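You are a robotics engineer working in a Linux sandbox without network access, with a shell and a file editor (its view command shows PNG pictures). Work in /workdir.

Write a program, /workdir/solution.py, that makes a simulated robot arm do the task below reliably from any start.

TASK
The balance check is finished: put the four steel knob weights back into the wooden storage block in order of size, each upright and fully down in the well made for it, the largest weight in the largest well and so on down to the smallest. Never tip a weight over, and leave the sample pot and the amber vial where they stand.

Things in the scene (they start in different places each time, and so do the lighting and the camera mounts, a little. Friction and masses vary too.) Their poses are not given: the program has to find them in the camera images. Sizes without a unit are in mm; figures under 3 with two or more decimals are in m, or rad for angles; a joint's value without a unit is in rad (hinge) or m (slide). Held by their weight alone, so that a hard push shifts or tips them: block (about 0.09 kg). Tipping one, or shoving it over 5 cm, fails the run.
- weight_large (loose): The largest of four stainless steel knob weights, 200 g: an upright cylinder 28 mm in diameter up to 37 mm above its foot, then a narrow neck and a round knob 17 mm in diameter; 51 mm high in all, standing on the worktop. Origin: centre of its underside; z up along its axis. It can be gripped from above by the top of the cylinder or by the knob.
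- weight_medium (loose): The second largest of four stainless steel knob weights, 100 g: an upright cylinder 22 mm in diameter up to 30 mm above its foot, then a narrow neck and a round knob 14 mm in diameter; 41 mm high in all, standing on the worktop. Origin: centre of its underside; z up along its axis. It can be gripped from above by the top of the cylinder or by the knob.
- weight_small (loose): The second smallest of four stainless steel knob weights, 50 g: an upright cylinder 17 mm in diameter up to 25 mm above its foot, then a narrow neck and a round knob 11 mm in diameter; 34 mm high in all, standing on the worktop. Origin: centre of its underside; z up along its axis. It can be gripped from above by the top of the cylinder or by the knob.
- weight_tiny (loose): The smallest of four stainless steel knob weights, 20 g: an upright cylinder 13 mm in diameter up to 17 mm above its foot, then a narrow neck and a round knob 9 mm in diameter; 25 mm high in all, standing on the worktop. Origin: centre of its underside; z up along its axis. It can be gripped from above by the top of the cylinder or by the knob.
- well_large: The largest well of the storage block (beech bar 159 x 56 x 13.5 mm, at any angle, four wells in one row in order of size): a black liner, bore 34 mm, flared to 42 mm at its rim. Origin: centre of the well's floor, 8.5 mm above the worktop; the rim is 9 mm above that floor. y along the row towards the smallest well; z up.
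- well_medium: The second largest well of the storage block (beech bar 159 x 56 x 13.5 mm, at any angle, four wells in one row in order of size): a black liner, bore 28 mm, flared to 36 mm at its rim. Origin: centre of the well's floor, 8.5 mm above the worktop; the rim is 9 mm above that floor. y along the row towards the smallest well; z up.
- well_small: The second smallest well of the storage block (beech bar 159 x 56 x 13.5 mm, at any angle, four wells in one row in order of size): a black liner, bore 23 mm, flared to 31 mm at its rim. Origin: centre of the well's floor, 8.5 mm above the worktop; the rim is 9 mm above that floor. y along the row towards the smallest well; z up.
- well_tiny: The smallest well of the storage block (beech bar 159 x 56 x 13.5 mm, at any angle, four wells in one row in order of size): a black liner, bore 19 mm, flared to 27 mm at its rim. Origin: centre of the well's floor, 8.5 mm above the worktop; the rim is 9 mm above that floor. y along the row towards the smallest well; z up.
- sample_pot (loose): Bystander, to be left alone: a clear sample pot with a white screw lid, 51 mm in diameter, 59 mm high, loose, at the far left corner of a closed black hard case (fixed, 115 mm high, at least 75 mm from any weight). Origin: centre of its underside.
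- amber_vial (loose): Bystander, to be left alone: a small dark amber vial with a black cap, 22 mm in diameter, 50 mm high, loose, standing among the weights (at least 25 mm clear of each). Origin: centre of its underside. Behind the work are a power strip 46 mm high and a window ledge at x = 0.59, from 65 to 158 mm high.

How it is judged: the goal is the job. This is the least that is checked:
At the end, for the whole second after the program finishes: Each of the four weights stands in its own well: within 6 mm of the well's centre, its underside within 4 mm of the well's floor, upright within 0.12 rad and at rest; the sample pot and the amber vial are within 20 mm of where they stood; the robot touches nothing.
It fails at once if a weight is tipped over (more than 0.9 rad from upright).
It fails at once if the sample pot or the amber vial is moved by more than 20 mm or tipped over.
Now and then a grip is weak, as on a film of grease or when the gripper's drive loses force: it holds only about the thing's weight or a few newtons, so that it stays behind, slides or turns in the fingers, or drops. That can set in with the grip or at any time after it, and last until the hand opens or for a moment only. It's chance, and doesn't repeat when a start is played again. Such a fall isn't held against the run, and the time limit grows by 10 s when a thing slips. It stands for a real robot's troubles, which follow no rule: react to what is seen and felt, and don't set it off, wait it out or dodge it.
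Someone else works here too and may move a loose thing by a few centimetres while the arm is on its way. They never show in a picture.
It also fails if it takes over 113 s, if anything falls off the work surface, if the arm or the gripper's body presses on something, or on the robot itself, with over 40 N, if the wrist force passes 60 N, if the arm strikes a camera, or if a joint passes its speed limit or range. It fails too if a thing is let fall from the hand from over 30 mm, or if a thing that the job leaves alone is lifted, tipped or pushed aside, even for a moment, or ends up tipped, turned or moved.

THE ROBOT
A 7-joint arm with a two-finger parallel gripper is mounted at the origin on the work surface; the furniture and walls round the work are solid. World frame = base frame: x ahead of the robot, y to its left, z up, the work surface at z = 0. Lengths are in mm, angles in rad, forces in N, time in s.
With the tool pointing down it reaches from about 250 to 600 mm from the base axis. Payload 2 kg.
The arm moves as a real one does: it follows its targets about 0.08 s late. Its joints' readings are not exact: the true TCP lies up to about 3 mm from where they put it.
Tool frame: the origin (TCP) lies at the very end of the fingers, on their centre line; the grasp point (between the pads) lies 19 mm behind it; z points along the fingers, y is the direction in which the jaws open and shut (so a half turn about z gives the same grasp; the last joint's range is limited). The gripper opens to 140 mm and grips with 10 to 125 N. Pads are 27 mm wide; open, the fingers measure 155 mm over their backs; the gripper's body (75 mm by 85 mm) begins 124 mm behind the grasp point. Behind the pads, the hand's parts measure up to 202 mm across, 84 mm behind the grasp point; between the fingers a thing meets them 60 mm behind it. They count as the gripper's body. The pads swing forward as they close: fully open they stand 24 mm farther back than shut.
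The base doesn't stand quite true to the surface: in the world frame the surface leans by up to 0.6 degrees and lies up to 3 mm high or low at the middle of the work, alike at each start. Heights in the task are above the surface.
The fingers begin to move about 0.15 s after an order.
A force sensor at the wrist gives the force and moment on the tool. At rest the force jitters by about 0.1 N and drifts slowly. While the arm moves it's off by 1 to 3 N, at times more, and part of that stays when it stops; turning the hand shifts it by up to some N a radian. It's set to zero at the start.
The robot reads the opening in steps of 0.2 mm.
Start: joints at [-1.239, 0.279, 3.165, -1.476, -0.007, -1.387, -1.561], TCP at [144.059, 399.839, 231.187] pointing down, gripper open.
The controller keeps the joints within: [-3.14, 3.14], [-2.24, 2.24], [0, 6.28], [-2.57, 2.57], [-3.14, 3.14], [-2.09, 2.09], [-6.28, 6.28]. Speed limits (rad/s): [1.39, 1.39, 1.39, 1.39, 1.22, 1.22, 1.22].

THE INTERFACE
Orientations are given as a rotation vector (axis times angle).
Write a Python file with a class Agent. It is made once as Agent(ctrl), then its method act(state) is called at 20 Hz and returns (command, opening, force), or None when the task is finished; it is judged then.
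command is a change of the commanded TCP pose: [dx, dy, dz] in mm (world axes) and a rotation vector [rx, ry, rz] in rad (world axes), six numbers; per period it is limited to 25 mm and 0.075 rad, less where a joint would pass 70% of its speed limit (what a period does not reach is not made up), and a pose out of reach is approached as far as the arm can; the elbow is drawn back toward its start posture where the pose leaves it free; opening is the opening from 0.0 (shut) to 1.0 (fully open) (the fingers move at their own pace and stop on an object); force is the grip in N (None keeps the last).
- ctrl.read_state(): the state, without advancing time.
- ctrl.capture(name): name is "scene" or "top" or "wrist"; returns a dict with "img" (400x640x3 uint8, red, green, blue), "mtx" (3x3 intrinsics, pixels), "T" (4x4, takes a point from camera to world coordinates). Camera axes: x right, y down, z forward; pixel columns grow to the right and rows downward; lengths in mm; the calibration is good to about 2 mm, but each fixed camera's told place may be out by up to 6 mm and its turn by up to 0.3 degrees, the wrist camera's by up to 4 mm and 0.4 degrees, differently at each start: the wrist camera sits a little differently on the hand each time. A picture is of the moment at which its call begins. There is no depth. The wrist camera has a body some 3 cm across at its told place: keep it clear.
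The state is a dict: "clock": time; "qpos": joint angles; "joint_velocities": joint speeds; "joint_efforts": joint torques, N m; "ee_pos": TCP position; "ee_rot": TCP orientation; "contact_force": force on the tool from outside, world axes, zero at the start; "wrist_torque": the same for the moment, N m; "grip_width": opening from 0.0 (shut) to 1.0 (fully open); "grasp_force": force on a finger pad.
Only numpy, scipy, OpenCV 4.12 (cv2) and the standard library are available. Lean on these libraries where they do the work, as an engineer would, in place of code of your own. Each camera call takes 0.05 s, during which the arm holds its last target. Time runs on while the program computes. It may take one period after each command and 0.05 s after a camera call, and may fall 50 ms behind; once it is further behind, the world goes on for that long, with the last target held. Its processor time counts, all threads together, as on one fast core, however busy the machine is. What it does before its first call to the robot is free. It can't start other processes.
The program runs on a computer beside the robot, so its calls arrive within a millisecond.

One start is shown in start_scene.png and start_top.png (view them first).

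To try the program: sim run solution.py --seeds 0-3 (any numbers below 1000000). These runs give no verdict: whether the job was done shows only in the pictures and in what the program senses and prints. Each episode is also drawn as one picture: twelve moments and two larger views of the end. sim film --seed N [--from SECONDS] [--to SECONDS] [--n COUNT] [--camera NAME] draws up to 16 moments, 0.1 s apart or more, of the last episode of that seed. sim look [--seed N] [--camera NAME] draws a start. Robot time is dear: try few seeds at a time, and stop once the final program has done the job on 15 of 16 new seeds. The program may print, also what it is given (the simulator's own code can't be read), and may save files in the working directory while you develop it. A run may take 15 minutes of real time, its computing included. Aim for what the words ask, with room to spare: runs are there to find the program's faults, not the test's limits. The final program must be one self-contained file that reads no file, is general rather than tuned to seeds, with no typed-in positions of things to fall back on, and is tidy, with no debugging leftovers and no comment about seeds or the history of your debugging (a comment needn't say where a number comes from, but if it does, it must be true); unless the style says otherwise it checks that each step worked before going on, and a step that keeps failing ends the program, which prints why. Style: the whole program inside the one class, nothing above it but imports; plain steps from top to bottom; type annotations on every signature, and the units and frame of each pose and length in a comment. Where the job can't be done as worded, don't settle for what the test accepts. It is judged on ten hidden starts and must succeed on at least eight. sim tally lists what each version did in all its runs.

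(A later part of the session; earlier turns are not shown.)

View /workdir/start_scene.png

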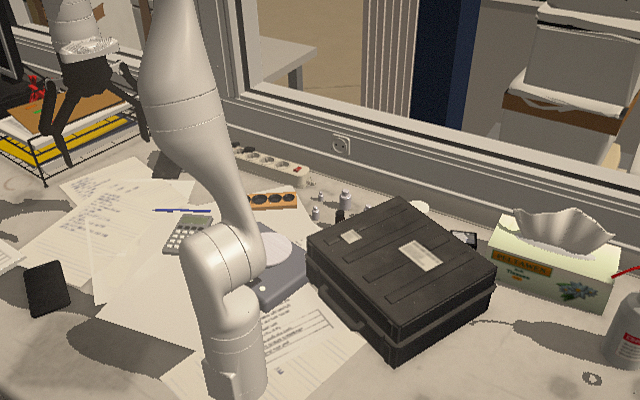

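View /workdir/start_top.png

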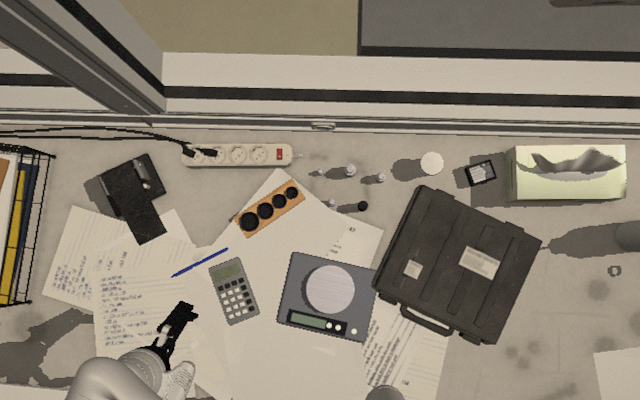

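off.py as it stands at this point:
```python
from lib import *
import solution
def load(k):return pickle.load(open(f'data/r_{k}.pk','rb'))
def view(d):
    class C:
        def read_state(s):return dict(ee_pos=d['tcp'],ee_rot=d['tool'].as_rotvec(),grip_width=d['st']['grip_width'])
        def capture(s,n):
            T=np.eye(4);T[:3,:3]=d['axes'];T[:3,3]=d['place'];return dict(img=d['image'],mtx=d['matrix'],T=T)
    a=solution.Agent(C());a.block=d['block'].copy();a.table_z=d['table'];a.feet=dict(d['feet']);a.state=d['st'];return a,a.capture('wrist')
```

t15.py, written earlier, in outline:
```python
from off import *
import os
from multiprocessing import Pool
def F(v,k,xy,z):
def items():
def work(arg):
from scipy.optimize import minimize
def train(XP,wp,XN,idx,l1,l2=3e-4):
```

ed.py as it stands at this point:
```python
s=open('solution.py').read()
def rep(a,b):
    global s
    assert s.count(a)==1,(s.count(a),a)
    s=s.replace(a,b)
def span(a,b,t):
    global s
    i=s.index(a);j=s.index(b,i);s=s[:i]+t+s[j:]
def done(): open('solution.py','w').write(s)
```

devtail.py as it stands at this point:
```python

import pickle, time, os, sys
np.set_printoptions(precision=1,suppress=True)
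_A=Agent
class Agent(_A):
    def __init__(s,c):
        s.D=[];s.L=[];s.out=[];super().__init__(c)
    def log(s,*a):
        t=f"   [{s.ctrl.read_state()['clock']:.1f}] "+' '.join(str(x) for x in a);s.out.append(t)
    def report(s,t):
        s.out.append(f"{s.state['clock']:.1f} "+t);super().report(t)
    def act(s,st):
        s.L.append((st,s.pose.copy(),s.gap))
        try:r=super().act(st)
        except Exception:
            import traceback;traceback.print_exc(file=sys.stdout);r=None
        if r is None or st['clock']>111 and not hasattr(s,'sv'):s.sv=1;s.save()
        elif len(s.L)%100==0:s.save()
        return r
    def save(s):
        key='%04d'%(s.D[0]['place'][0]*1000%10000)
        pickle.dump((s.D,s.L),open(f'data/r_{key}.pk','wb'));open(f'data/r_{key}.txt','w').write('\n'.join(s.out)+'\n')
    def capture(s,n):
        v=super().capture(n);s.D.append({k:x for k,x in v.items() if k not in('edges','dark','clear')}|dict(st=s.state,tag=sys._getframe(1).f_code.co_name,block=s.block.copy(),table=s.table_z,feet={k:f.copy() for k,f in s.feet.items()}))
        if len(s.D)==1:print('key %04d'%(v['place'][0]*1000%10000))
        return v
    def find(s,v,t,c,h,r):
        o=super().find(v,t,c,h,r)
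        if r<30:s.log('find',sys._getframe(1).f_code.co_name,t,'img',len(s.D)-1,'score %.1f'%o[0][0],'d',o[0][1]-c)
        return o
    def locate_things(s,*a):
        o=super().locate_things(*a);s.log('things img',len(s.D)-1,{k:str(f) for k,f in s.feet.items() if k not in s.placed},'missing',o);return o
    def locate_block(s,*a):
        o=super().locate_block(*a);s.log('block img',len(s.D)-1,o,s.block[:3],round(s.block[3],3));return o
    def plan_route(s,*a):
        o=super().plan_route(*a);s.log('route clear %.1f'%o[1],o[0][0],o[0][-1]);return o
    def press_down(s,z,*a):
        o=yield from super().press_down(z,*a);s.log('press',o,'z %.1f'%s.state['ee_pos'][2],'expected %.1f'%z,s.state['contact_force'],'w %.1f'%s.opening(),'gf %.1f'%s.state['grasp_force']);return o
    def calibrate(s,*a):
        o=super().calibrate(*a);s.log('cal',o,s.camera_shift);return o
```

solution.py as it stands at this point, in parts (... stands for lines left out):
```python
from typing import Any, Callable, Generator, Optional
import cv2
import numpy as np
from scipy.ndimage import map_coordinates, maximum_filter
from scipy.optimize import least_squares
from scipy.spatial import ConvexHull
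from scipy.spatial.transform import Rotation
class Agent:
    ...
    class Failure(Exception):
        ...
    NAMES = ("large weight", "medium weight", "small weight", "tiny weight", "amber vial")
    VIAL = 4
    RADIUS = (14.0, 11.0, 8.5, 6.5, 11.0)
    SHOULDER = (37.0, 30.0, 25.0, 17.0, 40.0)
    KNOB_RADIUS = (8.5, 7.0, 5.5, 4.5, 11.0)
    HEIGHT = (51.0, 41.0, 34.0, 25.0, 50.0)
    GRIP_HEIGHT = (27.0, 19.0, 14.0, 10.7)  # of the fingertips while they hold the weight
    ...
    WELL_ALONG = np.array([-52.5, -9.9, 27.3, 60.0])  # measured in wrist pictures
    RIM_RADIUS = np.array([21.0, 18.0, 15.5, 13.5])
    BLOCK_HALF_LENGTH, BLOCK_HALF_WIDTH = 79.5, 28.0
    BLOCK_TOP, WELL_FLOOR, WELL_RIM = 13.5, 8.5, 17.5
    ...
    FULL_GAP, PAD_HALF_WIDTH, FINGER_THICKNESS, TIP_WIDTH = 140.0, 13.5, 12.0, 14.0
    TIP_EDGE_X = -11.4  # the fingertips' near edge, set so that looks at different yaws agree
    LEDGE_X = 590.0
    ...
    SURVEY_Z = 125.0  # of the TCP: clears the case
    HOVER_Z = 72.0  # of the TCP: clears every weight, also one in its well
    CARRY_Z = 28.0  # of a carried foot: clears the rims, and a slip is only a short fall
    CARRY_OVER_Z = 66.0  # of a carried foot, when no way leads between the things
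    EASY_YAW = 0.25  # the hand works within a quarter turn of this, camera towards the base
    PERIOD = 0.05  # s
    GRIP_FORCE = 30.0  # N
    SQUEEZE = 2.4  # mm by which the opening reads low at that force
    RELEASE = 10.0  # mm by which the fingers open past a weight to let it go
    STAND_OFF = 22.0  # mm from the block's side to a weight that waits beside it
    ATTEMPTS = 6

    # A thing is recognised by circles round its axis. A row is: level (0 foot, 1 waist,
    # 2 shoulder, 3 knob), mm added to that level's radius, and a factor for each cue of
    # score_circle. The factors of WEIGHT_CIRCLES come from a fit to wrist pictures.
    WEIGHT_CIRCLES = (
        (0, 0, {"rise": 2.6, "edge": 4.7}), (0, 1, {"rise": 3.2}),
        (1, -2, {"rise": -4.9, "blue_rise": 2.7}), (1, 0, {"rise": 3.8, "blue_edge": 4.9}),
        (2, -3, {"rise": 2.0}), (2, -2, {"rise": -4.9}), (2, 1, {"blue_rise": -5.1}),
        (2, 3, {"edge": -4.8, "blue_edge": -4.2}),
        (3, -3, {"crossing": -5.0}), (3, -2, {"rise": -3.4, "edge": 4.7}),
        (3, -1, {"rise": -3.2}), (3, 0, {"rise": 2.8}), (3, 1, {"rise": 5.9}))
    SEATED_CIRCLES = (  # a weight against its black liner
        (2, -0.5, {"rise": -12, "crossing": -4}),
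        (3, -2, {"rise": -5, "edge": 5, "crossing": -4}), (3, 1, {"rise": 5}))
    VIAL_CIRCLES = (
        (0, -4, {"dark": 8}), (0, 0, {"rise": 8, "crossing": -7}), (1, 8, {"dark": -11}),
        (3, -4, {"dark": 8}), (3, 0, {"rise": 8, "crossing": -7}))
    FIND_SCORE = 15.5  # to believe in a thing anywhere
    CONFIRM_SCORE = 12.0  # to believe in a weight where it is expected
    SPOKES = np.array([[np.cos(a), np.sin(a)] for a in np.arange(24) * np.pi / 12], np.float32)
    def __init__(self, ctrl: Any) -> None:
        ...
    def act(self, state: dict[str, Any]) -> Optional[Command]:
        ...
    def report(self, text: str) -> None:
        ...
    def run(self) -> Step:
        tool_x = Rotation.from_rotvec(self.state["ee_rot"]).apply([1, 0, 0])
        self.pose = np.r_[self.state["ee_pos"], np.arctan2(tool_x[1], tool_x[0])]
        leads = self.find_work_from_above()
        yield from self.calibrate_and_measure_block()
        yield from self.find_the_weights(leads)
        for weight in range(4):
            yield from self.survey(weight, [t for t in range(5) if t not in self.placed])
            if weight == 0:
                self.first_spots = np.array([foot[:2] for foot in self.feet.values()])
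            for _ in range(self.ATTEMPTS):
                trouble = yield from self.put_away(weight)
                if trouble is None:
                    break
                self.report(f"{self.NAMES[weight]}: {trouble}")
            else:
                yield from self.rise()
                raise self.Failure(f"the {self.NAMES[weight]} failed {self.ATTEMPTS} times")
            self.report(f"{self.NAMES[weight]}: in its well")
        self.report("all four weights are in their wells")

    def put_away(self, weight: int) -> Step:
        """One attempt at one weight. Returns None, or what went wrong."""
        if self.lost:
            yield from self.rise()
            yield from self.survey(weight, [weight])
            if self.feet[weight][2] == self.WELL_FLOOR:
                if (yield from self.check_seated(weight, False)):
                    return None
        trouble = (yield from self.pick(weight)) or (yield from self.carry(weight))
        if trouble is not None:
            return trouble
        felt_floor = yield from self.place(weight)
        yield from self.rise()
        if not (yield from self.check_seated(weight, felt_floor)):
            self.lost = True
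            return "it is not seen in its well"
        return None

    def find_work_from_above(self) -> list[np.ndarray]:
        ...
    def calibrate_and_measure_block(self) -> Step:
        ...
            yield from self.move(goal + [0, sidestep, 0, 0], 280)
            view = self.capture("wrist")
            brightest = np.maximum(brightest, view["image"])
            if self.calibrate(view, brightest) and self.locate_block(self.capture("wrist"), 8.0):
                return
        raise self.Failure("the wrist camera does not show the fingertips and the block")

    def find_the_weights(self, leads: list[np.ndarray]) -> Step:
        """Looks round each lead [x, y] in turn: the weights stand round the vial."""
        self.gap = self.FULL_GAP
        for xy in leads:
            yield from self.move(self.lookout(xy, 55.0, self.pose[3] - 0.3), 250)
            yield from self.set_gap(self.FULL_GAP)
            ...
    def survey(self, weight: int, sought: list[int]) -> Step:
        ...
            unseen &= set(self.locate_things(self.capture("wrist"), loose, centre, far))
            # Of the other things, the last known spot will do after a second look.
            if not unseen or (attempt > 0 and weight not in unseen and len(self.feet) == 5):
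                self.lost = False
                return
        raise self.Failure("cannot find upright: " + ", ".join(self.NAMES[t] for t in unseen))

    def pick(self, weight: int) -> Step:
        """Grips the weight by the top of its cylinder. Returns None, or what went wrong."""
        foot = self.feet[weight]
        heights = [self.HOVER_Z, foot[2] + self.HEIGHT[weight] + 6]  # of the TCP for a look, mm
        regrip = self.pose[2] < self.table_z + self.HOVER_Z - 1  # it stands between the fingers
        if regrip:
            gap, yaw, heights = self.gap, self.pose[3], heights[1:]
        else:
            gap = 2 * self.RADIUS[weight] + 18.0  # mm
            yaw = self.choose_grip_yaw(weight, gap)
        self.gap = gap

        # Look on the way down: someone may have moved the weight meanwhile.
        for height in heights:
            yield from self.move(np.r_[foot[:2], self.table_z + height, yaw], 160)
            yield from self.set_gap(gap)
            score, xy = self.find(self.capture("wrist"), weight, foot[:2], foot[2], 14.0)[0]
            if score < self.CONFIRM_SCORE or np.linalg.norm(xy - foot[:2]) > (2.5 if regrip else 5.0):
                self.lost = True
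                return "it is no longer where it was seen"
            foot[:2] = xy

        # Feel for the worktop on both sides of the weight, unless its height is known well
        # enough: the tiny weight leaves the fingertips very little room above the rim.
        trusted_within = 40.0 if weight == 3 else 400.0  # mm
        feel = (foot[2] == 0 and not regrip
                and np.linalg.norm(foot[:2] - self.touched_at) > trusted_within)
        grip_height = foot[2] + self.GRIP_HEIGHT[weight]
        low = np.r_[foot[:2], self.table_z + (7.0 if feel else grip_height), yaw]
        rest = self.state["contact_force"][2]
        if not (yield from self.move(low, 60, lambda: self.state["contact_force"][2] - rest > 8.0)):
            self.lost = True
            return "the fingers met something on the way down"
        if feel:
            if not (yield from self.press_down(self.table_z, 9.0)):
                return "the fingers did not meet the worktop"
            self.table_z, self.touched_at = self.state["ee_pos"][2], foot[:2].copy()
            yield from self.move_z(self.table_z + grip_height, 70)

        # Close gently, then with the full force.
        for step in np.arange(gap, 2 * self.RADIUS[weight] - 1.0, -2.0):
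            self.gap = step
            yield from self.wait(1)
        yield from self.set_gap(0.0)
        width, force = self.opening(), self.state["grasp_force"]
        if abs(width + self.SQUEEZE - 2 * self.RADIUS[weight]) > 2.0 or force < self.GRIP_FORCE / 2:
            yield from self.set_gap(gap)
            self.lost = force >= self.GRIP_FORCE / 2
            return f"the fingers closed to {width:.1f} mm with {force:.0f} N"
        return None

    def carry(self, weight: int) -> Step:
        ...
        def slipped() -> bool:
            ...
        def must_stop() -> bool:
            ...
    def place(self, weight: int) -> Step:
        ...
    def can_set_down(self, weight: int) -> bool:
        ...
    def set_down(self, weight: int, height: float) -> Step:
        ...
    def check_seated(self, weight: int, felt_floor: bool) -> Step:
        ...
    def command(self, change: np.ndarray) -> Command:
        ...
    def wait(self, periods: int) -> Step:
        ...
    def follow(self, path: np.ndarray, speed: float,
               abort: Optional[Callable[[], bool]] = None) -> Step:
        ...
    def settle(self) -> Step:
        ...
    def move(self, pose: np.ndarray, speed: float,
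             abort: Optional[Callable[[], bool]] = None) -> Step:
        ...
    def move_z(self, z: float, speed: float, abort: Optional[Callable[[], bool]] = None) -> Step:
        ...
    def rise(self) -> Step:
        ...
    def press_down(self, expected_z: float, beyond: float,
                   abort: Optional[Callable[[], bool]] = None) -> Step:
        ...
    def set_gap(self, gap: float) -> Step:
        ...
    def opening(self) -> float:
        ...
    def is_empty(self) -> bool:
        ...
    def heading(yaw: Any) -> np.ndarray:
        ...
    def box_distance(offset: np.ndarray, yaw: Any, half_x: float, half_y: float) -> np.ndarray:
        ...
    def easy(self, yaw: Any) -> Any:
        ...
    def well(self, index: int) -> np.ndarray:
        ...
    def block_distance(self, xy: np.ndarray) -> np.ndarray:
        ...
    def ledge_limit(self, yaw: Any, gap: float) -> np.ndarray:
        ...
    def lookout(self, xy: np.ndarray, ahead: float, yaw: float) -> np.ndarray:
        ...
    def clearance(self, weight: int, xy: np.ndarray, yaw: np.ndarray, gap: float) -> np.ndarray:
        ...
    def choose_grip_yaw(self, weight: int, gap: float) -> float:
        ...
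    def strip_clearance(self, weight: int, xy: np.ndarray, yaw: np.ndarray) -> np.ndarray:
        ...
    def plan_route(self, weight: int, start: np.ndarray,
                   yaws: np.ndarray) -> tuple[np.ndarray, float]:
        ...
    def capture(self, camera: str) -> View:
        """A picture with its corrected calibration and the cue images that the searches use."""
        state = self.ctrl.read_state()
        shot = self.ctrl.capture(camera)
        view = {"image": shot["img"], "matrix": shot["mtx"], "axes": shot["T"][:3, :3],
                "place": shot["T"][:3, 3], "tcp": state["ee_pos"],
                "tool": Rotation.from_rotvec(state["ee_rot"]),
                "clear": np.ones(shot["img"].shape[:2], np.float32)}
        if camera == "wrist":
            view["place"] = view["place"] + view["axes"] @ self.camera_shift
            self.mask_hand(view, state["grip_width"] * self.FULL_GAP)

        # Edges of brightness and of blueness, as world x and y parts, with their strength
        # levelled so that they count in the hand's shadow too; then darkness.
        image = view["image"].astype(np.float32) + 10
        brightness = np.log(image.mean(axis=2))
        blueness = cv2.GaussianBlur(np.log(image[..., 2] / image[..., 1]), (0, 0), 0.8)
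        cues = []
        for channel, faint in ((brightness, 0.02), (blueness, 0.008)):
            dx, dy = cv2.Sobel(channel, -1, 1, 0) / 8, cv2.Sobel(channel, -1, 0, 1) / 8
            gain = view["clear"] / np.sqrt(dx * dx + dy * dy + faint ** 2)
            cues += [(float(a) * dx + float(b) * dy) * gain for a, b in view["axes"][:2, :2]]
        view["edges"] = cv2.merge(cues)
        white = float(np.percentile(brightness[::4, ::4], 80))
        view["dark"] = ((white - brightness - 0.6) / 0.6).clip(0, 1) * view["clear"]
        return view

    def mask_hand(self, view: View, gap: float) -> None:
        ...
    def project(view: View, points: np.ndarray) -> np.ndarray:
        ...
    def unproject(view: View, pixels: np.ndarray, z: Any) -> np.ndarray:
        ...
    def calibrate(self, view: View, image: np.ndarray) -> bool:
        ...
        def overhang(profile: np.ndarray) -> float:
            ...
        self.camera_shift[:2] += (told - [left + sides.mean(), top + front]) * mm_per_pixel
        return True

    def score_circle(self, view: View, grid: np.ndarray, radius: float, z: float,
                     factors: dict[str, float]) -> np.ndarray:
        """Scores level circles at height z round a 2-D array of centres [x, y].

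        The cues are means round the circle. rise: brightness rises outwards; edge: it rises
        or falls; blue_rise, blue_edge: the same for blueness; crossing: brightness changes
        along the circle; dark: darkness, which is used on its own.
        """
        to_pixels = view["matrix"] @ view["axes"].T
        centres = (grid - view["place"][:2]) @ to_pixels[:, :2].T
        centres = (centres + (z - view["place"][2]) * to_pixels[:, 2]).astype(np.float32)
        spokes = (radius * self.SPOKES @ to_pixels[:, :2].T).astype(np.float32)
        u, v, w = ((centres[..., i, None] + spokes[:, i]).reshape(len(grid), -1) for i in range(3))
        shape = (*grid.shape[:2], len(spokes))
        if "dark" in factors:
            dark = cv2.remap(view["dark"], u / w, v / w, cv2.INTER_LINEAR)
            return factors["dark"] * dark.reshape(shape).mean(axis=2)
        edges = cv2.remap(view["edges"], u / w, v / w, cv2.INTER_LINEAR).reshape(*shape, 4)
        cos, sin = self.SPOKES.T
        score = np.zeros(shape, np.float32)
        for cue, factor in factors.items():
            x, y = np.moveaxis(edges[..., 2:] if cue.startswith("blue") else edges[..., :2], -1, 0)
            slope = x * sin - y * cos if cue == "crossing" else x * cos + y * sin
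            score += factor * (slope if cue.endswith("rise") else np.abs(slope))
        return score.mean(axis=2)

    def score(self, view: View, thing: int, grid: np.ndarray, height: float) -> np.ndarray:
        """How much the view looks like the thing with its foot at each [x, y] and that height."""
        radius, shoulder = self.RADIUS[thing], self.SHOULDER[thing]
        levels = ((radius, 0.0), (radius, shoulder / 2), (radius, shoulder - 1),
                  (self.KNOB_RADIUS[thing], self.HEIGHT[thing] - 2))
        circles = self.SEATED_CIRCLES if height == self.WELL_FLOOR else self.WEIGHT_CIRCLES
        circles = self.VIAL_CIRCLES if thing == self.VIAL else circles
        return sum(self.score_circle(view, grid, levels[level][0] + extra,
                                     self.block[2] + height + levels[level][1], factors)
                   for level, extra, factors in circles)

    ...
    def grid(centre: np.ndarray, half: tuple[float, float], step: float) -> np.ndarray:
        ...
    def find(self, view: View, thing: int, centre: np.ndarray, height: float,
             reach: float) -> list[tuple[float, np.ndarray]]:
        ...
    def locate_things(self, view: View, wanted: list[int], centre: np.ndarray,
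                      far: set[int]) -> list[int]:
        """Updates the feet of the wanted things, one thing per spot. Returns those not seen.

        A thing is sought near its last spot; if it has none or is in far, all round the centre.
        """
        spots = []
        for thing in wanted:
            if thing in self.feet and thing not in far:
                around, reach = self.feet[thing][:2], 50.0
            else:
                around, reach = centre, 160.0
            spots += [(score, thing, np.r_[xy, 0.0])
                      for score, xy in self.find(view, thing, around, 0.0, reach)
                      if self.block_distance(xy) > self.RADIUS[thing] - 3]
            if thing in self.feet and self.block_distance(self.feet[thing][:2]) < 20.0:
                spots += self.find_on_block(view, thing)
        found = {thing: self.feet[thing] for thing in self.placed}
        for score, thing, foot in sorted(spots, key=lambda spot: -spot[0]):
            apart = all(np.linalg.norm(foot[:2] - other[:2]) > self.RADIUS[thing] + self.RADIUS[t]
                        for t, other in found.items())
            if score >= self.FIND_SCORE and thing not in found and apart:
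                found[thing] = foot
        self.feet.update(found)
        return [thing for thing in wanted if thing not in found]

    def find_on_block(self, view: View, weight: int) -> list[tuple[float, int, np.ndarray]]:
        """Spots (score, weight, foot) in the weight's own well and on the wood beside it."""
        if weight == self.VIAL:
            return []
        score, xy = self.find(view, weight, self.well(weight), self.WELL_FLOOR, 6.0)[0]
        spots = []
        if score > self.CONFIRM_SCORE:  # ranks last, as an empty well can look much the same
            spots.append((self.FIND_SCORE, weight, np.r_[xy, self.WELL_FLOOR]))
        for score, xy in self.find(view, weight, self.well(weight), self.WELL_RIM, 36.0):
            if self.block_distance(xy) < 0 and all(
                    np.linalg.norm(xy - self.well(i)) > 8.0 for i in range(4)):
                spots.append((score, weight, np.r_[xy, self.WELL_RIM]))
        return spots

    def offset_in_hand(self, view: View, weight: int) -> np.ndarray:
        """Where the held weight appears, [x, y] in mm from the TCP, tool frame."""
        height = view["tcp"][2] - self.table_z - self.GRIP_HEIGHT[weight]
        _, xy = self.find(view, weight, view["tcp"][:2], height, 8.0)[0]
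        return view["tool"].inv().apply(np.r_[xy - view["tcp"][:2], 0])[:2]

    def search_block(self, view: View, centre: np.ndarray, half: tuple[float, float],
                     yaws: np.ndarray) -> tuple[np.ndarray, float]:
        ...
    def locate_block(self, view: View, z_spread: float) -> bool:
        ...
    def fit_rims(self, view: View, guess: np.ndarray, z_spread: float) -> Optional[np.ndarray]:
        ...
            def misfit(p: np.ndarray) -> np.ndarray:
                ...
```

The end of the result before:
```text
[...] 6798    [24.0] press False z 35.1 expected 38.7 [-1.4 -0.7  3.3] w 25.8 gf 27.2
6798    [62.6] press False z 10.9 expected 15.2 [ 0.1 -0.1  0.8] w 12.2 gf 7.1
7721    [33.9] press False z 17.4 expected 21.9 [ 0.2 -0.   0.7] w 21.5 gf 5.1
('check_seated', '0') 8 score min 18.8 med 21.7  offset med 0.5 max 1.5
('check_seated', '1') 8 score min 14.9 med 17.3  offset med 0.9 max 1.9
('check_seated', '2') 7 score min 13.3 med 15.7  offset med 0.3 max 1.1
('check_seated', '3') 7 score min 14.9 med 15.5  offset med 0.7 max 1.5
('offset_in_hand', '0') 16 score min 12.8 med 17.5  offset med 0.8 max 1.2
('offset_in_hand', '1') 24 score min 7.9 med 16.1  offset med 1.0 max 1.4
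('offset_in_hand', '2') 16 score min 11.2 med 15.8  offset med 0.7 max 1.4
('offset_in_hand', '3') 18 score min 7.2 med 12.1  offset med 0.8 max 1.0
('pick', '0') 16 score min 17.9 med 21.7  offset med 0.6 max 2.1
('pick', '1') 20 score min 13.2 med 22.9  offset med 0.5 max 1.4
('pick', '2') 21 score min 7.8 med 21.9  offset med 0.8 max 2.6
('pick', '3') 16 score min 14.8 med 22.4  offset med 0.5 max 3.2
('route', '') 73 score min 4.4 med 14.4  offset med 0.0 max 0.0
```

```bash
cd /workdir; grep "find pick" data/r_0806.txt; cat > t18.py <<'E'
from off import *
rows=[]
for k,w,ii in(('0806',2,(4,5,6,12,19,20,21,22,23)),('0806',1,(4,5,6,12,13,14,15,15,15)),('0806',3,(4,5,6,19,21,22,24,25,26)),('1624',0,(4,5,6,7,7,7,7,7,7)),('1624',3,(4,5,11,12,12,12,12,12,12)),('1624',1,(4,5,11,12,13,14,14,14,14))):
    D,L=load(k);p=D[7]['feet'][w][:2];row=[]
    for i in ii:
        a,v=view(D[i]);u=a.project(v,np.r_[p,20]);s=a.find(v,w,p,0,2)[0]
        I=cv2.resize(cv2.getRectSubPix(v['image'][...,::-1].copy(),(52,52),tuple(u)),None,fx=4,fy=4,interpolation=cv2.INTER_CUBIC)
        cv2.putText(I,'%d: %.1f %s'%(i,s[0],(s[1]-p).round(1)),(5,20),0,.5,(0,0,255),2);row.append(I)
    rows.append(np.hstack(row))
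D,L=load('0806')
cv2.imwrite('m.png',np.vstack(rows+[np.hstack([D[i]['image'][:,:624,::-1] for i in(19,21,23)])]))
E
python3 t18.py
```

View /workdir/m.png

```text
   [11.5] find pick 0 img 7 score 17.9 d [ 0.  -1.2]
   [12.0] find pick 0 img 8 score 19.3 d [0.  0.2]
   [30.4] find pick 1 img 14 score 13.6 d [-1. -1.]
   [31.0] find pick 1 img 15 score 13.2 d [0.5 0.2]
   [50.4] find pick 2 img 23 score 9.1 d [-2.5 -0.8]
   [59.3] find pick 2 img 28 score 8.1 d [-1.8 -0.5]
   [68.4] find pick 2 img 33 score 8.7 d [-2.  -0.5]
   [77.3] find pick 2 img 38 score 7.8 d [-2.2 -0.5]
   [86.3] find pick 2 img 43 score 8.7 d [-2.  -0.5]
   [95.2] find pick 2 img 48 score 8.6 d [-2.  -0.5]
```

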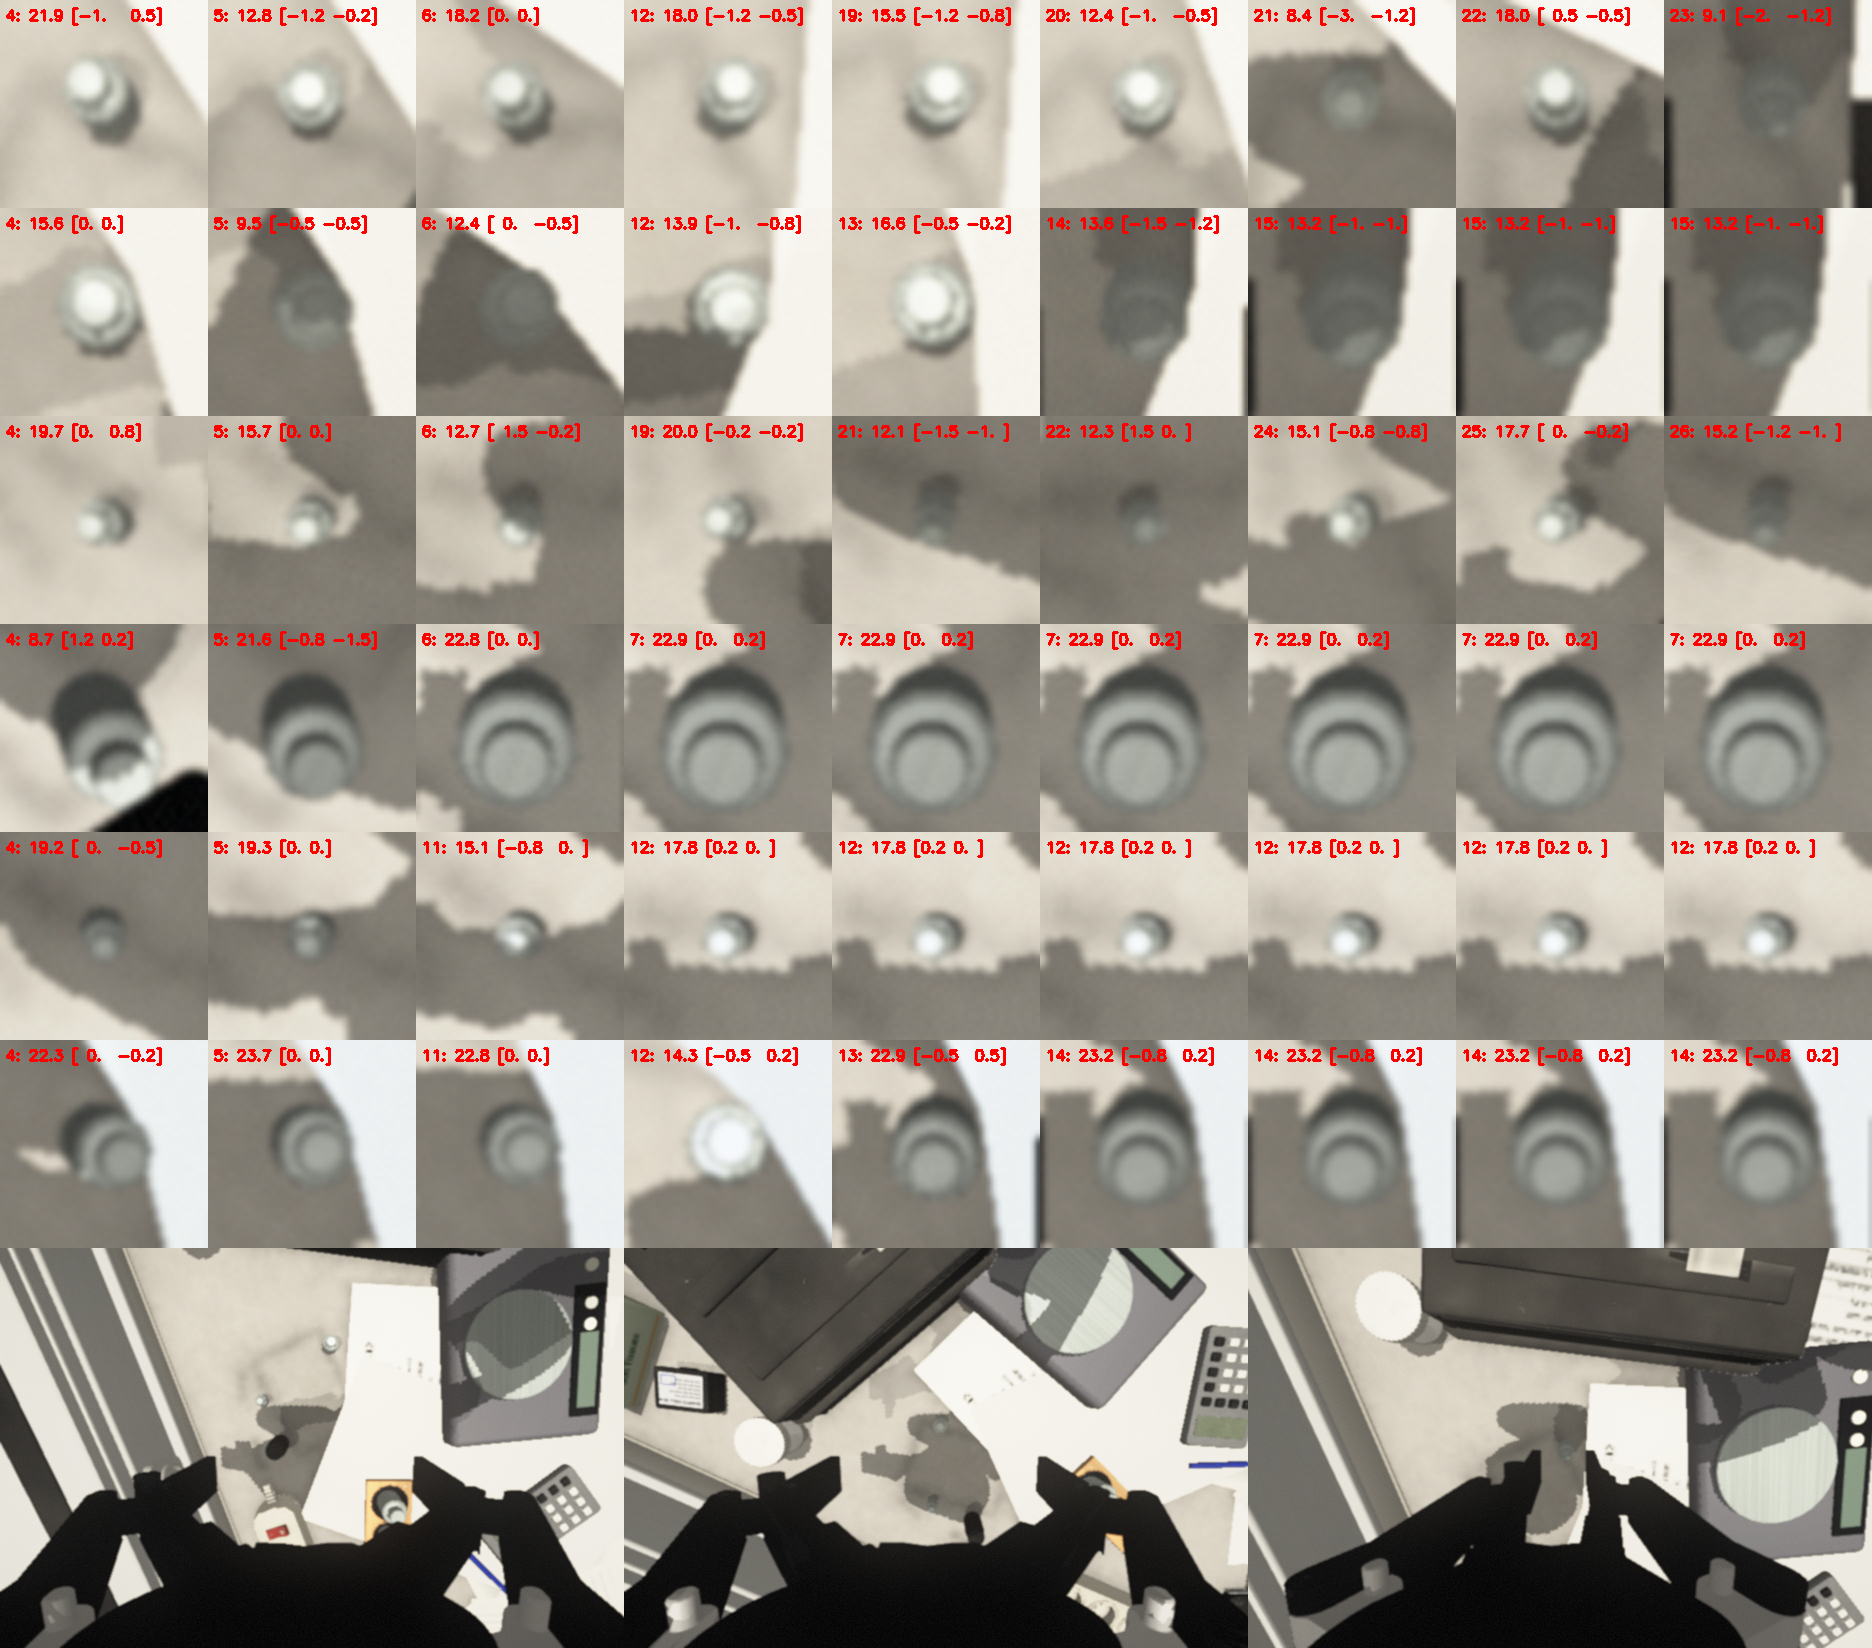

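```bash
cd /workdir; cat > t19.py <<'E'
from off import *
import sys
from multiprocessing import Pool
from scipy.optimize import minimize
cv2.setNumThreads(1)
A=solution.Agent
G0,C0,BL=[float(x) for x in sys.argv[1:4]] if len(sys.argv)>3 else (.012,.005,.9)
RG=[(l,b) for l,bs in((0,(-2,0,1)),(1,(-2,0,2)),(2,(-3,-2,-1,0,1,3)),(3,(-3,-2,-1,0,1,2))) for b in bs]
TY='rise edge crossing blue_rise tint_edge tint_crossing'.split();names=[(l,b,t) for l,b in RG for t in TY]
def cues(v):
    im=v['image'].astype(np.float32)+10;r,g,b=cv2.split(cv2.GaussianBlur(np.log(im),(0,0),BL));Rm=v['axes'][:2,:2].astype(np.float32)
    def gr(c):
        dx,dy=cv2.Sobel(c,-1,1,0)/8,cv2.Sobel(c,-1,0,1)/8;return np.dstack([Rm[0,0]*dx+Rm[0,1]*dy,Rm[1,0]*dx+Rm[1,1]*dy])
    e=gr(np.log(im.mean(2)));c=np.dstack([gr(b-r),gr(g-(b+r)/2)])
    v['e']=e*(v['clear']/np.sqrt((e*e).sum(2)+G0**2))[...,None];v['c']=c*(v['clear']/np.sqrt((c*c).sum(2)+C0**2))[...,None]
def F(v,k,xy,z,w=None):
    o=[];M=v['matrix']@v['axes'].T;c,s=A.SPOKES.T
    for j,(l,b) in enumerate(RG):
        if w is not None and not w[6*j:6*j+6].any():o+=[np.zeros(len(xy),np.float32)]*6;continue
        r,h=lev(k,l);a=((np.c_[xy,np.full(len(xy),z+h)]-v['place'])@M.T).astype(np.float32);q=((r+b)*A.SPOKES@M[:,:2].T).astype(np.float32)
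        ww=a[:,2:]+q[:,2];U,V=(a[:,:1]+q[:,0])/ww,(a[:,1:2]+q[:,1])/ww;e=cv2.remap(v['e'],U,V,1);f=cv2.remap(v['c'],U,V,1)
        n=e[...,0]*c+e[...,1]*s;t=e[...,0]*s-e[...,1]*c;c1=f[...,0]*c+f[...,1]*s;c2=f[...,2]*c+f[...,3]*s;t1=f[...,0]*s-f[...,1]*c;t2=f[...,2]*s-f[...,3]*c
        o+=[n.mean(1),abs(n).mean(1),abs(t).mean(1),c1.mean(1),np.sqrt(c1*c1+c2*c2).mean(1),np.sqrt(t1*t1+t2*t2).mean(1)]
    return np.array(o).T
def items():
    import t15
    out=[x for x in t15.IT if x[0] in 'abcd' or x[1].get('tag') in('survey','check_seated') and x[2] and max(p[1] for p in x[2].values())>200]+[x for x in t15.IT if x[0] in('1950','6697') and 'tag' in x[1]]
    for f in sorted(glob.glob('old2/r_*.pk')+glob.glob('old3/r_*.pk')):
        D,L=pickle.load(open(f,'rb'));key=f[7:11]
        for i,d in enumerate(D):
            if d['tag'] not in('survey','pick') or key=='0806' and i>29 or (key,i) in(('1763',34),('1763',35)):continue
            nx=D[min(i+1,len(D)-1)]
            lab={k:p[:2] for k,p in nx['feet'].items() if p[2]==0 and k<4}
            out.append((key,d,lab))
    return out
IT=items()
loc=np.mgrid[-2.5:2.6:.5,-2.5:2.6:.5].reshape(2,-1).T
def work(arg):
    j,w,it=arg;key,d,lab=IT[j];a,v=view(d);cues(v);z=a.block[2];P=[];N=[]
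    G=np.mgrid[360:550:2.,-10:300:2.].reshape(2,-1).T
    cl=cv2.blur(v['clear'],(17,17))
    for k,p in lab.items():
        u=a.project(v,np.r_[p,z+S[k][1]])
        if not(12<u[0]<628 and 12<u[1]<388 and cl[int(u[1]),int(u[0])]>.93):continue
        f=F(v,k,p+loc,z);i=(f@w-.3*(loc**2).sum(1)).argmax();q=p+loc[i]
        P.append((key,k,q[1]>200 or key=='0806',f[i],loc[i]))
        g=q+np.mgrid[-7:7.1:1,-7:7.1:1].reshape(2,-1).T;g=g[np.hypot(*(g-q).T)>2.5];f=F(v,k,g,z);N+=[(key,k,0,x) for x in f[np.argsort(-f@w)[:4]]]
        if (j+k+it)%3:continue
        g=G[(np.hypot(*(G-q).T)>8)]
        g=g[a.block_distance(g)>3] if a.block[0] else g[g[:,1]<200]
        f=F(v,k,g,z,w);top=g[np.argsort(-f@w)[:30]];g=(top[:,None]+np.mgrid[-1:1.1:1,-1:1.1:1].reshape(2,-1).T).reshape(-1,2)
        f=F(v,k,g,z).reshape(30,9,-1);f=f[np.arange(30),(f@w).argmax(1)];N+=[(key,k,1,x) for x in f]
    return P,N
def train(XP,wp,XN,idx,l1,l2=3e-4):
    n=len(idx);XP=XP[:,idx].astype(float);XN=XN[:,idx].astype(float)
    def f(p):
        w=p[:n]-p[n:2*n];sp=XP@w-p[-1];sn=XN@w-p[-1]
        gp=-wp/(1+np.exp(sp-1))/wp.sum();gn=8/(1+np.exp(-sn-1))/len(sn)
        L=(wp*np.logaddexp(0,1-sp)).sum()/wp.sum()+8*np.logaddexp(0,sn+1).mean()+l1*p[:-1].sum()+l2*w@w
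        g=gp@XP+gn@XN+2*l2*w
        return L,np.r_[g+l1,-g+l1,-gp.sum()-gn.sum()]
    r=minimize(f,np.zeros(2*n+1),jac=True,bounds=[(0,None)]*(2*n+1),method='L-BFGS-B');w=np.zeros(len(names));w[idx]=r.x[:n]-r.x[n:2*n];return w,r.x[-1],r.fun
if __name__=='__main__':
    w=np.zeros(len(names))
    for l,b,d in A.WEIGHT_CIRCLES:
        for t,x in d.items():w[names.index((l,b,t.replace('blue_edge','tint_edge')))]=x
    NN_=[]
    with Pool(4) as pool:
      for it in range(3):
        r=pool.map(work,[(j,w,it) for j in range(len(IT))]);P=sum((x[0] for x in r),[]);NN_+=sum((x[1] for x in r),[])
        XP=np.array([p[3] for p in P]);wp=np.array([2. if p[2] else 1 for p in P]);XN=np.array([p[3] for p in NN_])
        w,b,L=train(XP,wp,XN,np.arange(len(w)),.002);idx=list(np.nonzero(w)[0])
        while len(idx)>19:
            for _ in range(2 if len(idx)>28 else 1):idx.remove(min(idx,key=lambda i:abs(w[i])*XN[:,i].std()))
            w,b,L=train(XP,wp,XN,np.array(idx),0)
    kp=np.array([p[0] for p in P]);kn=np.array([p[0] for p in NN_])
    print(sys.argv[1:],len(P),'loss %.3f b %.1f'%(L,b),np.percentile(XP@w-b,[0,1,5,50]),np.percentile(XN@w-b,[99,99.9,100]),'loc',np.array([p[4] for p in P]).std(0));print([(names[i],float(w[i].round(1))) for i in idx])
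    o=[]
    for k in sorted(set(kp)):
        w2,b2,_=train(XP[kp!=k],wp[kp!=k],XN[kn!=k],np.array(idx),0);o.append('%s %.1f/%.1f'%(k,(XP[kp==k]@w2-b2).min(),(XN[kn==k]@w2-b2).max()))
    print(' | '.join(o))
E
mkdir -p old3; cp data/r_* old3/; export OMP_NUM_THREADS=1 OPENBLAS_NUM_THREADS=1; time python3 t19.py .02 .008 .8; python3 t19.py .01 .005 .8;  python3 t19.py .006 .003 1.0
```

```text
['.02', '.008', '.8'] 499 loss 0.257 b 16.0 [-1.543 -0.462  2.221  6.97 ] [-2.751 -0.18   1.904] loc [0.493 0.647]
[((0, 0, 'rise'), 3.9), ((0, 0, 'blue_rise'), -2.5), ((1, -2, 'rise'), -3.3), ((1, -2, 'blue_rise'), 4.3), ((1, 0, 'rise'), 3.1), ((1, 0, 'blue_rise'), -3.0), ((1, 0, 'tint_edge'), 6.6), ((2, -3, 'rise'), 3.1), ((2, -2, 'rise'), -3.8), ((2, -1, 'rise'), -3.2), ((2, -1, 'tint_edge'), 5.6), ((2, 0, 'tint_edge'), 5.5), ((2, 3, 'edge'), -5.0), ((2, 3, 'tint_edge'), -5.3), ((3, -3, 'tint_crossing'), -5.9), ((3, -2, 'rise'), -3.3), ((3, -1, 'rise'), -5.2), ((3, 0, 'rise'), 4.3), ((3, 1, 'rise'), 3.1)]
0561 3.0/-1.1 | 0806 -2.8/0.1 | 1549 2.9/-0.9 | 1624 2.5/-1.4 | 1763 -2.9/-1.6 | 1950 -1.8/-3.8 | 4489 1.2/-1.9 | 4815 -1.0/1.2 | 5912 1.0/-1.8 | 6697 -2.0/-0.2 | 6798 5.3/-2.7 | 7036 1.9/1.6 | 7721 4.6/-2.7 | 7970 -0.4/-1.3 | a 4.3/-1.4 | b 3.2/2.5 | c 4.3/-1.2 | d 1.0/-2.5
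['.01', '.005', '.8'] 499 loss 0.255 b 23.1 [-1.217 -0.24   2.158  7.077] [-2.678 -0.494  2.348] loc [0.503 0.641]
[((0, 0, 'tint_edge'), 5.0), ((0, 1, 'rise'), 3.9), ((1, -2, 'rise'), -3.4), ((1, -2, 'blue_rise'), 3.9), ((1, 0, 'rise'), 4.0), ((1, 0, 'blue_rise'), -2.3), ((1, 0, 'tint_edge'), 6.0), ((2, -3, 'rise'), 4.0), ((2, -2, 'rise'), -4.9), ((2, -1, 'rise'), -3.7), ((2, -1, 'tint_edge'), 7.1), ((2, 1, 'blue_rise'), -2.7), ((2, 3, 'edge'), -5.2), ((2, 3, 'tint_edge'), -5.0), ((3, -2, 'rise'), -3.9), ((3, -2, 'edge'), 5.6), ((3, -1, 'rise'), -4.0), ((3, 0, 'rise'), 3.7), ((3, 1, 'rise'), 4.0)]
0561 3.1/0.6 | 0806 -2.3/-0.1 | 1549 2.6/0.6 | 1624 4.1/-1.7 | 1763 -0.1/-1.4 | 1950 -1.4/-2.8 | 4489 2.0/-1.0 | 4815 -0.9/3.0 | 5912 1.0/-1.8 | 6697 -1.9/0.5 | 6798 4.6/-0.5 | 7036 2.3/0.2 | 7721 3.0/-2.5 | 7970 1.5/-1.9 | a 5.2/-1.4 | b 4.6/0.9 | c 3.0/-2.4 | d 2.8/-1.6
['.006', '.003', '1.0'] 499 loss 0.302 b 29.0 [-1.731 -0.492  1.96   6.801] [-2.353 -0.176  5.423] loc [0.511 0.628]
[((0, 0, 'rise'), 3.6), ((0, 0, 'tint_edge'), 5.6), ((1, -2, 'rise'), -4.4), ((1, -2, 'blue_rise'), 3.3), ((1, 0, 'rise'), 4.4), ((1, 0, 'blue_rise'), -1.8), ((1, 0, 'tint_edge'), 5.8), ((2, -3, 'rise'), 4.3), ((2, -2, 'rise'), -4.9), ((2, -1, 'rise'), -2.8), ((2, -1, 'tint_edge'), 6.0), ((2, 0, 'tint_edge'), 5.2), ((2, 1, 'blue_rise'), -2.3), ((2, 3, 'edge'), -7.0), ((3, -2, 'rise'), -3.1), ((3, -2, 'edge'), 6.7), ((3, -1, 'rise'), -3.7), ((3, 0, 'rise'), 3.8), ((3, 1, 'rise'), 3.1)]
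0561 2.4/1.9 | 0806 -3.2/0.2 | 1549 2.7/-0.2 | 1624 1.6/-1.6 | 1763 -1.0/-1.1 | 1950 -2.1/-2.0 | 4489 2.1/-1.6 | 4815 -0.7/6.3 | 5912 -0.8/-1.8 | 6697 -1.7/1.6 | 6798 4.6/-1.6 | 7036 3.0/2.0 | 7721 3.1/-1.4 | 7970 1.5/-1.9 | a 5.3/0.6 | b 4.5/0.4 | c 2.5/-1.1 | d 2.5/-2.2

real	1m18.638s
user	4m16.735s
sys	0m10.164s
```

```bash
cd /workdir; python3 - <<'E'
from ed import *
span('        (0, 0, {"rise": 2.6',"    SEATED_CIRCLES",'''        (0, 0, {"rise": 3.9, "blue_rise": -2.5}),
        (1, -2, {"rise": -3.3, "blue_rise": 4.3}),
        (1, 0, {"rise": 3.1, "blue_rise": -3.0, "tint_edge": 6.6}),
        (2, -3, {"rise": 3.1}), (2, -2, {"rise": -3.8}), (2, -1, {"rise": -3.2, "tint_edge": 5.6}),
        (2, 0, {"tint_edge": 5.5}), (2, 3, {"edge": -5.0, "tint_edge": -5.3}),
        (3, -3, {"tint_crossing": -5.9}), (3, -2, {"rise": -3.3}), (3, -1, {"rise": -5.2}),
        (3, 0, {"rise": 4.3}), (3, 1, {"rise": 3.1}))
''')
span("        # Edges of brightness and of blueness","        white = float",'''        def slopes(channels: list[np.ndarray], faint: float) -> np.ndarray:
            """Each channel's slope along world x and y, levelled to count in shadow too."""
            parts = []
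            for channel in channels:
                dx, dy = cv2.Sobel(channel, -1, 1, 0) / 8, cv2.Sobel(channel, -1, 0, 1) / 8
                parts += [float(a) * dx + float(b) * dy for a, b in view["axes"][:2, :2]]
            gain = view["clear"] / np.sqrt(sum(part * part for part in parts) + faint ** 2)
            return cv2.merge([part * gain for part in parts])

        image = view["image"].astype(np.float32) + 10
        brightness = np.log(image.mean(axis=2))
        red, green, blue = cv2.split(cv2.GaussianBlur(np.log(image), (0, 0), 0.8))
        view["shade"] = slopes([brightness], 0.02)
        view["tint"] = slopes([blue - red, green - (blue + red) / 2], 0.008)
''')
span("        The cues are means round","        to_pixels = view",'''        The cues are means round the circle. rise: brightness rises outwards; edge: it rises
        or falls; crossing: it changes along the circle; blue_rise, tint_edge, tint_crossing:
        the same for colour; dark: darkness.
        """
''')
span("        shape = (*grid.shape","    def score(",'''        columns, rows = u / w, v / w
        cos, sin = self.SPOKES.T
        score = np.zeros(grid.shape[:2], np.float32)
        for cue, factor in factors.items():
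            source = "dark" if cue == "dark" else "tint" if cue[:4] in ("blue", "tint") else "shade"
            values = cv2.remap(view[source], columns, rows, cv2.INTER_LINEAR)
            parts = np.moveaxis(values.reshape(*score.shape, len(spokes), -1), -1, 0)
            if cue != "dark":
                a, b = (sin, -cos) if cue.endswith("crossing") else (cos, sin)
                parts = [a * x + b * y for x, y in zip(parts[::2], parts[1::2])]
            if cue.endswith(("edge", "crossing")):
                parts = [np.sqrt(sum(part * part for part in parts))]
            score += factor * parts[0].mean(axis=2)
        return score

''')
rep('''            if thing in self.feet and self.block_distance(self.feet[thing][:2]) < 20.0:
                spots += self.find_on_block(view, thing)
''','''            if thing in self.feet:
                spots += self.find_near_last(view, thing)
''')
span("    def find_on_block(","    def offset_in_hand",'''    def find_near_last(self, view: View, thing: int) -> list[tuple[float, int, np.ndarray]]:
        """Further spots (score, thing, foot): where it last stood and, if that is close, the block.

        A fainter match will do on its last spot and in its own well, but ranks last.
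        """
        expected = [self.feet[thing]] if self.block_distance(self.feet[thing][:2]) > 0 else []
        spots = []
        if thing != self.VIAL and self.block_distance(self.feet[thing][:2]) < self.STAND_OFF + 5:
            expected.append(np.r_[self.well(thing), self.WELL_FLOOR])
            for score, xy in self.find(view, thing, self.well(thing), self.WELL_RIM, 36.0):
                if self.block_distance(xy) < 0 and all(
                        np.linalg.norm(xy - self.well(i)) > 8.0 for i in range(4)):
                    spots.append((score, thing, np.r_[xy, self.WELL_RIM]))
        for foot in expected:
            score, xy = self.find(view, thing, foot[:2], foot[2], 2.0)[0]
            if score > self.CONFIRM_SCORE:
                spots.append((self.FIND_SCORE, thing, np.r_[xy, foot[2]]))
        return spots

''')
rep('''        if self.lost:
            yield from self.rise()''','''        searched = self.lost
        if searched:
            yield from self.rise()''')
rep("self.pick(weight))","self.pick(weight, searched))")
rep('''    def pick(self, weight: int) -> Step:
        """Grips the weight by the top of its cylinder. Returns None, or what went wrong."""''','''    def pick(self, weight: int, just_found: bool) -> Step:
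        """Grips the weight by the top of its cylinder. Returns None, or what went wrong.

        If a search has just found it, it is gripped even if the hand's shadow hides it now.
        """''')
rep('''            if score < self.CONFIRM_SCORE or np.linalg.norm(xy - foot[:2]) > (2.5 if regrip else 5.0):
                self.lost = True
                return "it is no longer where it was seen"
            foot[:2] = xy
''','''            seen = score > self.CONFIRM_SCORE
            if seen and np.linalg.norm(xy - foot[:2]) < (2.5 if regrip else 5.0):
                foot[:2] = xy
            elif seen or not just_found or foot[2] > 0:
                self.lost = True
                return "it is no longer where it was seen"
''')
done()
E
sed -i "s/('edges','dark','clear')/('shade','tint','dark','clear')/; s/if r<30:s.log/if r<30 and sys._getframe(1).f_code.co_name!='find_near_last':s.log/" devtail.py
cat > t20.py <<'E'
from off import *
import time
T=[];E=[];H={};rng=np.random.default_rng(0);dt=[]
for f in sorted(glob.glob('old2/r_*.pk')+glob.glob('old3/r_*.pk')):
    D,L=pickle.load(open(f,'rb'));prev=None
    for i,d in enumerate(D):
        if d['tag']=='pick':
            a,v=view(d);w=min(d['feet'],key=lambda k:np.linalg.norm(d['feet'][k][:2]-d['tcp'][:2]));p=d['feet'][w][:2]
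            s,q=a.find(v,w,p,0,14)[0];T.append((s,np.linalg.norm(q-p)))
            for o in (15,25,35):
                c=p-o*a.heading(np.arctan2(*d['tool'].apply([1,0,0])[1::-1])+rng.uniform(-.6,.6))
                if all(np.linalg.norm(c-x[:2])>30 for k,x in d['feet'].items() if k!=w):E.append(a.find(v,w,c,0,2)[0][0])
        if d['tag']=='carry':
            a,v=view(d);g=d['st']['grip_width']*140
            w=int(np.argmin(abs(np.array([25.3,19.3,14.1,9.5])-g)))
            if abs([25.3,19.3,14.1,9.5][w]-g)<.5:
                o=a.offset_in_hand(v,w)
                if prev and prev[0]==i-1:H.setdefault(w,[]).append(np.linalg.norm(o-prev[1]))
                prev=(i,o)
        if d['tag']=='find_the_weights':
            t=time.process_time();a,v=view(d);m=a.locate_things(v,list(range(5)),np.array([470,90.]),set());dt.append(time.process_time()-t);print(f,m,end='; ')
T=np.array(T);print('\ntrue',np.percentile(T[:,0],[0,1,5,50]),'d',np.percentile(T[:,1],[50,95,100]),'empty',np.percentile(E,[50,95,99,100]),np.mean(dt))
for w in H:print(w,np.sort(H[w]).round(1))
E
OMP_NUM_THREADS=1 python3 t20.py
```

```text
old2/r_1763.pk [2]; old2/r_4815.pk []; old2/r_5912.pk []; old2/r_7036.pk []; old3/r_0561.pk []; old3/r_0806.pk []; old3/r_1549.pk []; old3/r_1624.pk [0]; old3/r_4489.pk [1]; old3/r_6798.pk []; old3/r_7721.pk []; old3/r_7970.pk [3]; 
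true [15.938 16.184 17.286 23.46 ] d [0.707 3.052 6.731] empty [2.788 5.647 7.584 9.547] 2.901284076916667
0 [0.  0.  0.1 0.1 0.2 0.3 0.3 0.3 0.3 0.4 0.5 0.5 0.6 0.8]
1 [0.  0.  0.  0.  0.  0.2 0.2 0.2 0.3 0.3 0.3 0.6 0.7 0.8]
2 [0.  0.  0.1 0.2 0.2 0.2 0.3 0.3 0.4 0.6 0.6 0.7 0.8]
3 [0.  0.  0.1 0.2 0.2 0.3 0.3 0.4 0.4 0.6 0.6 0.6 0.6]
```

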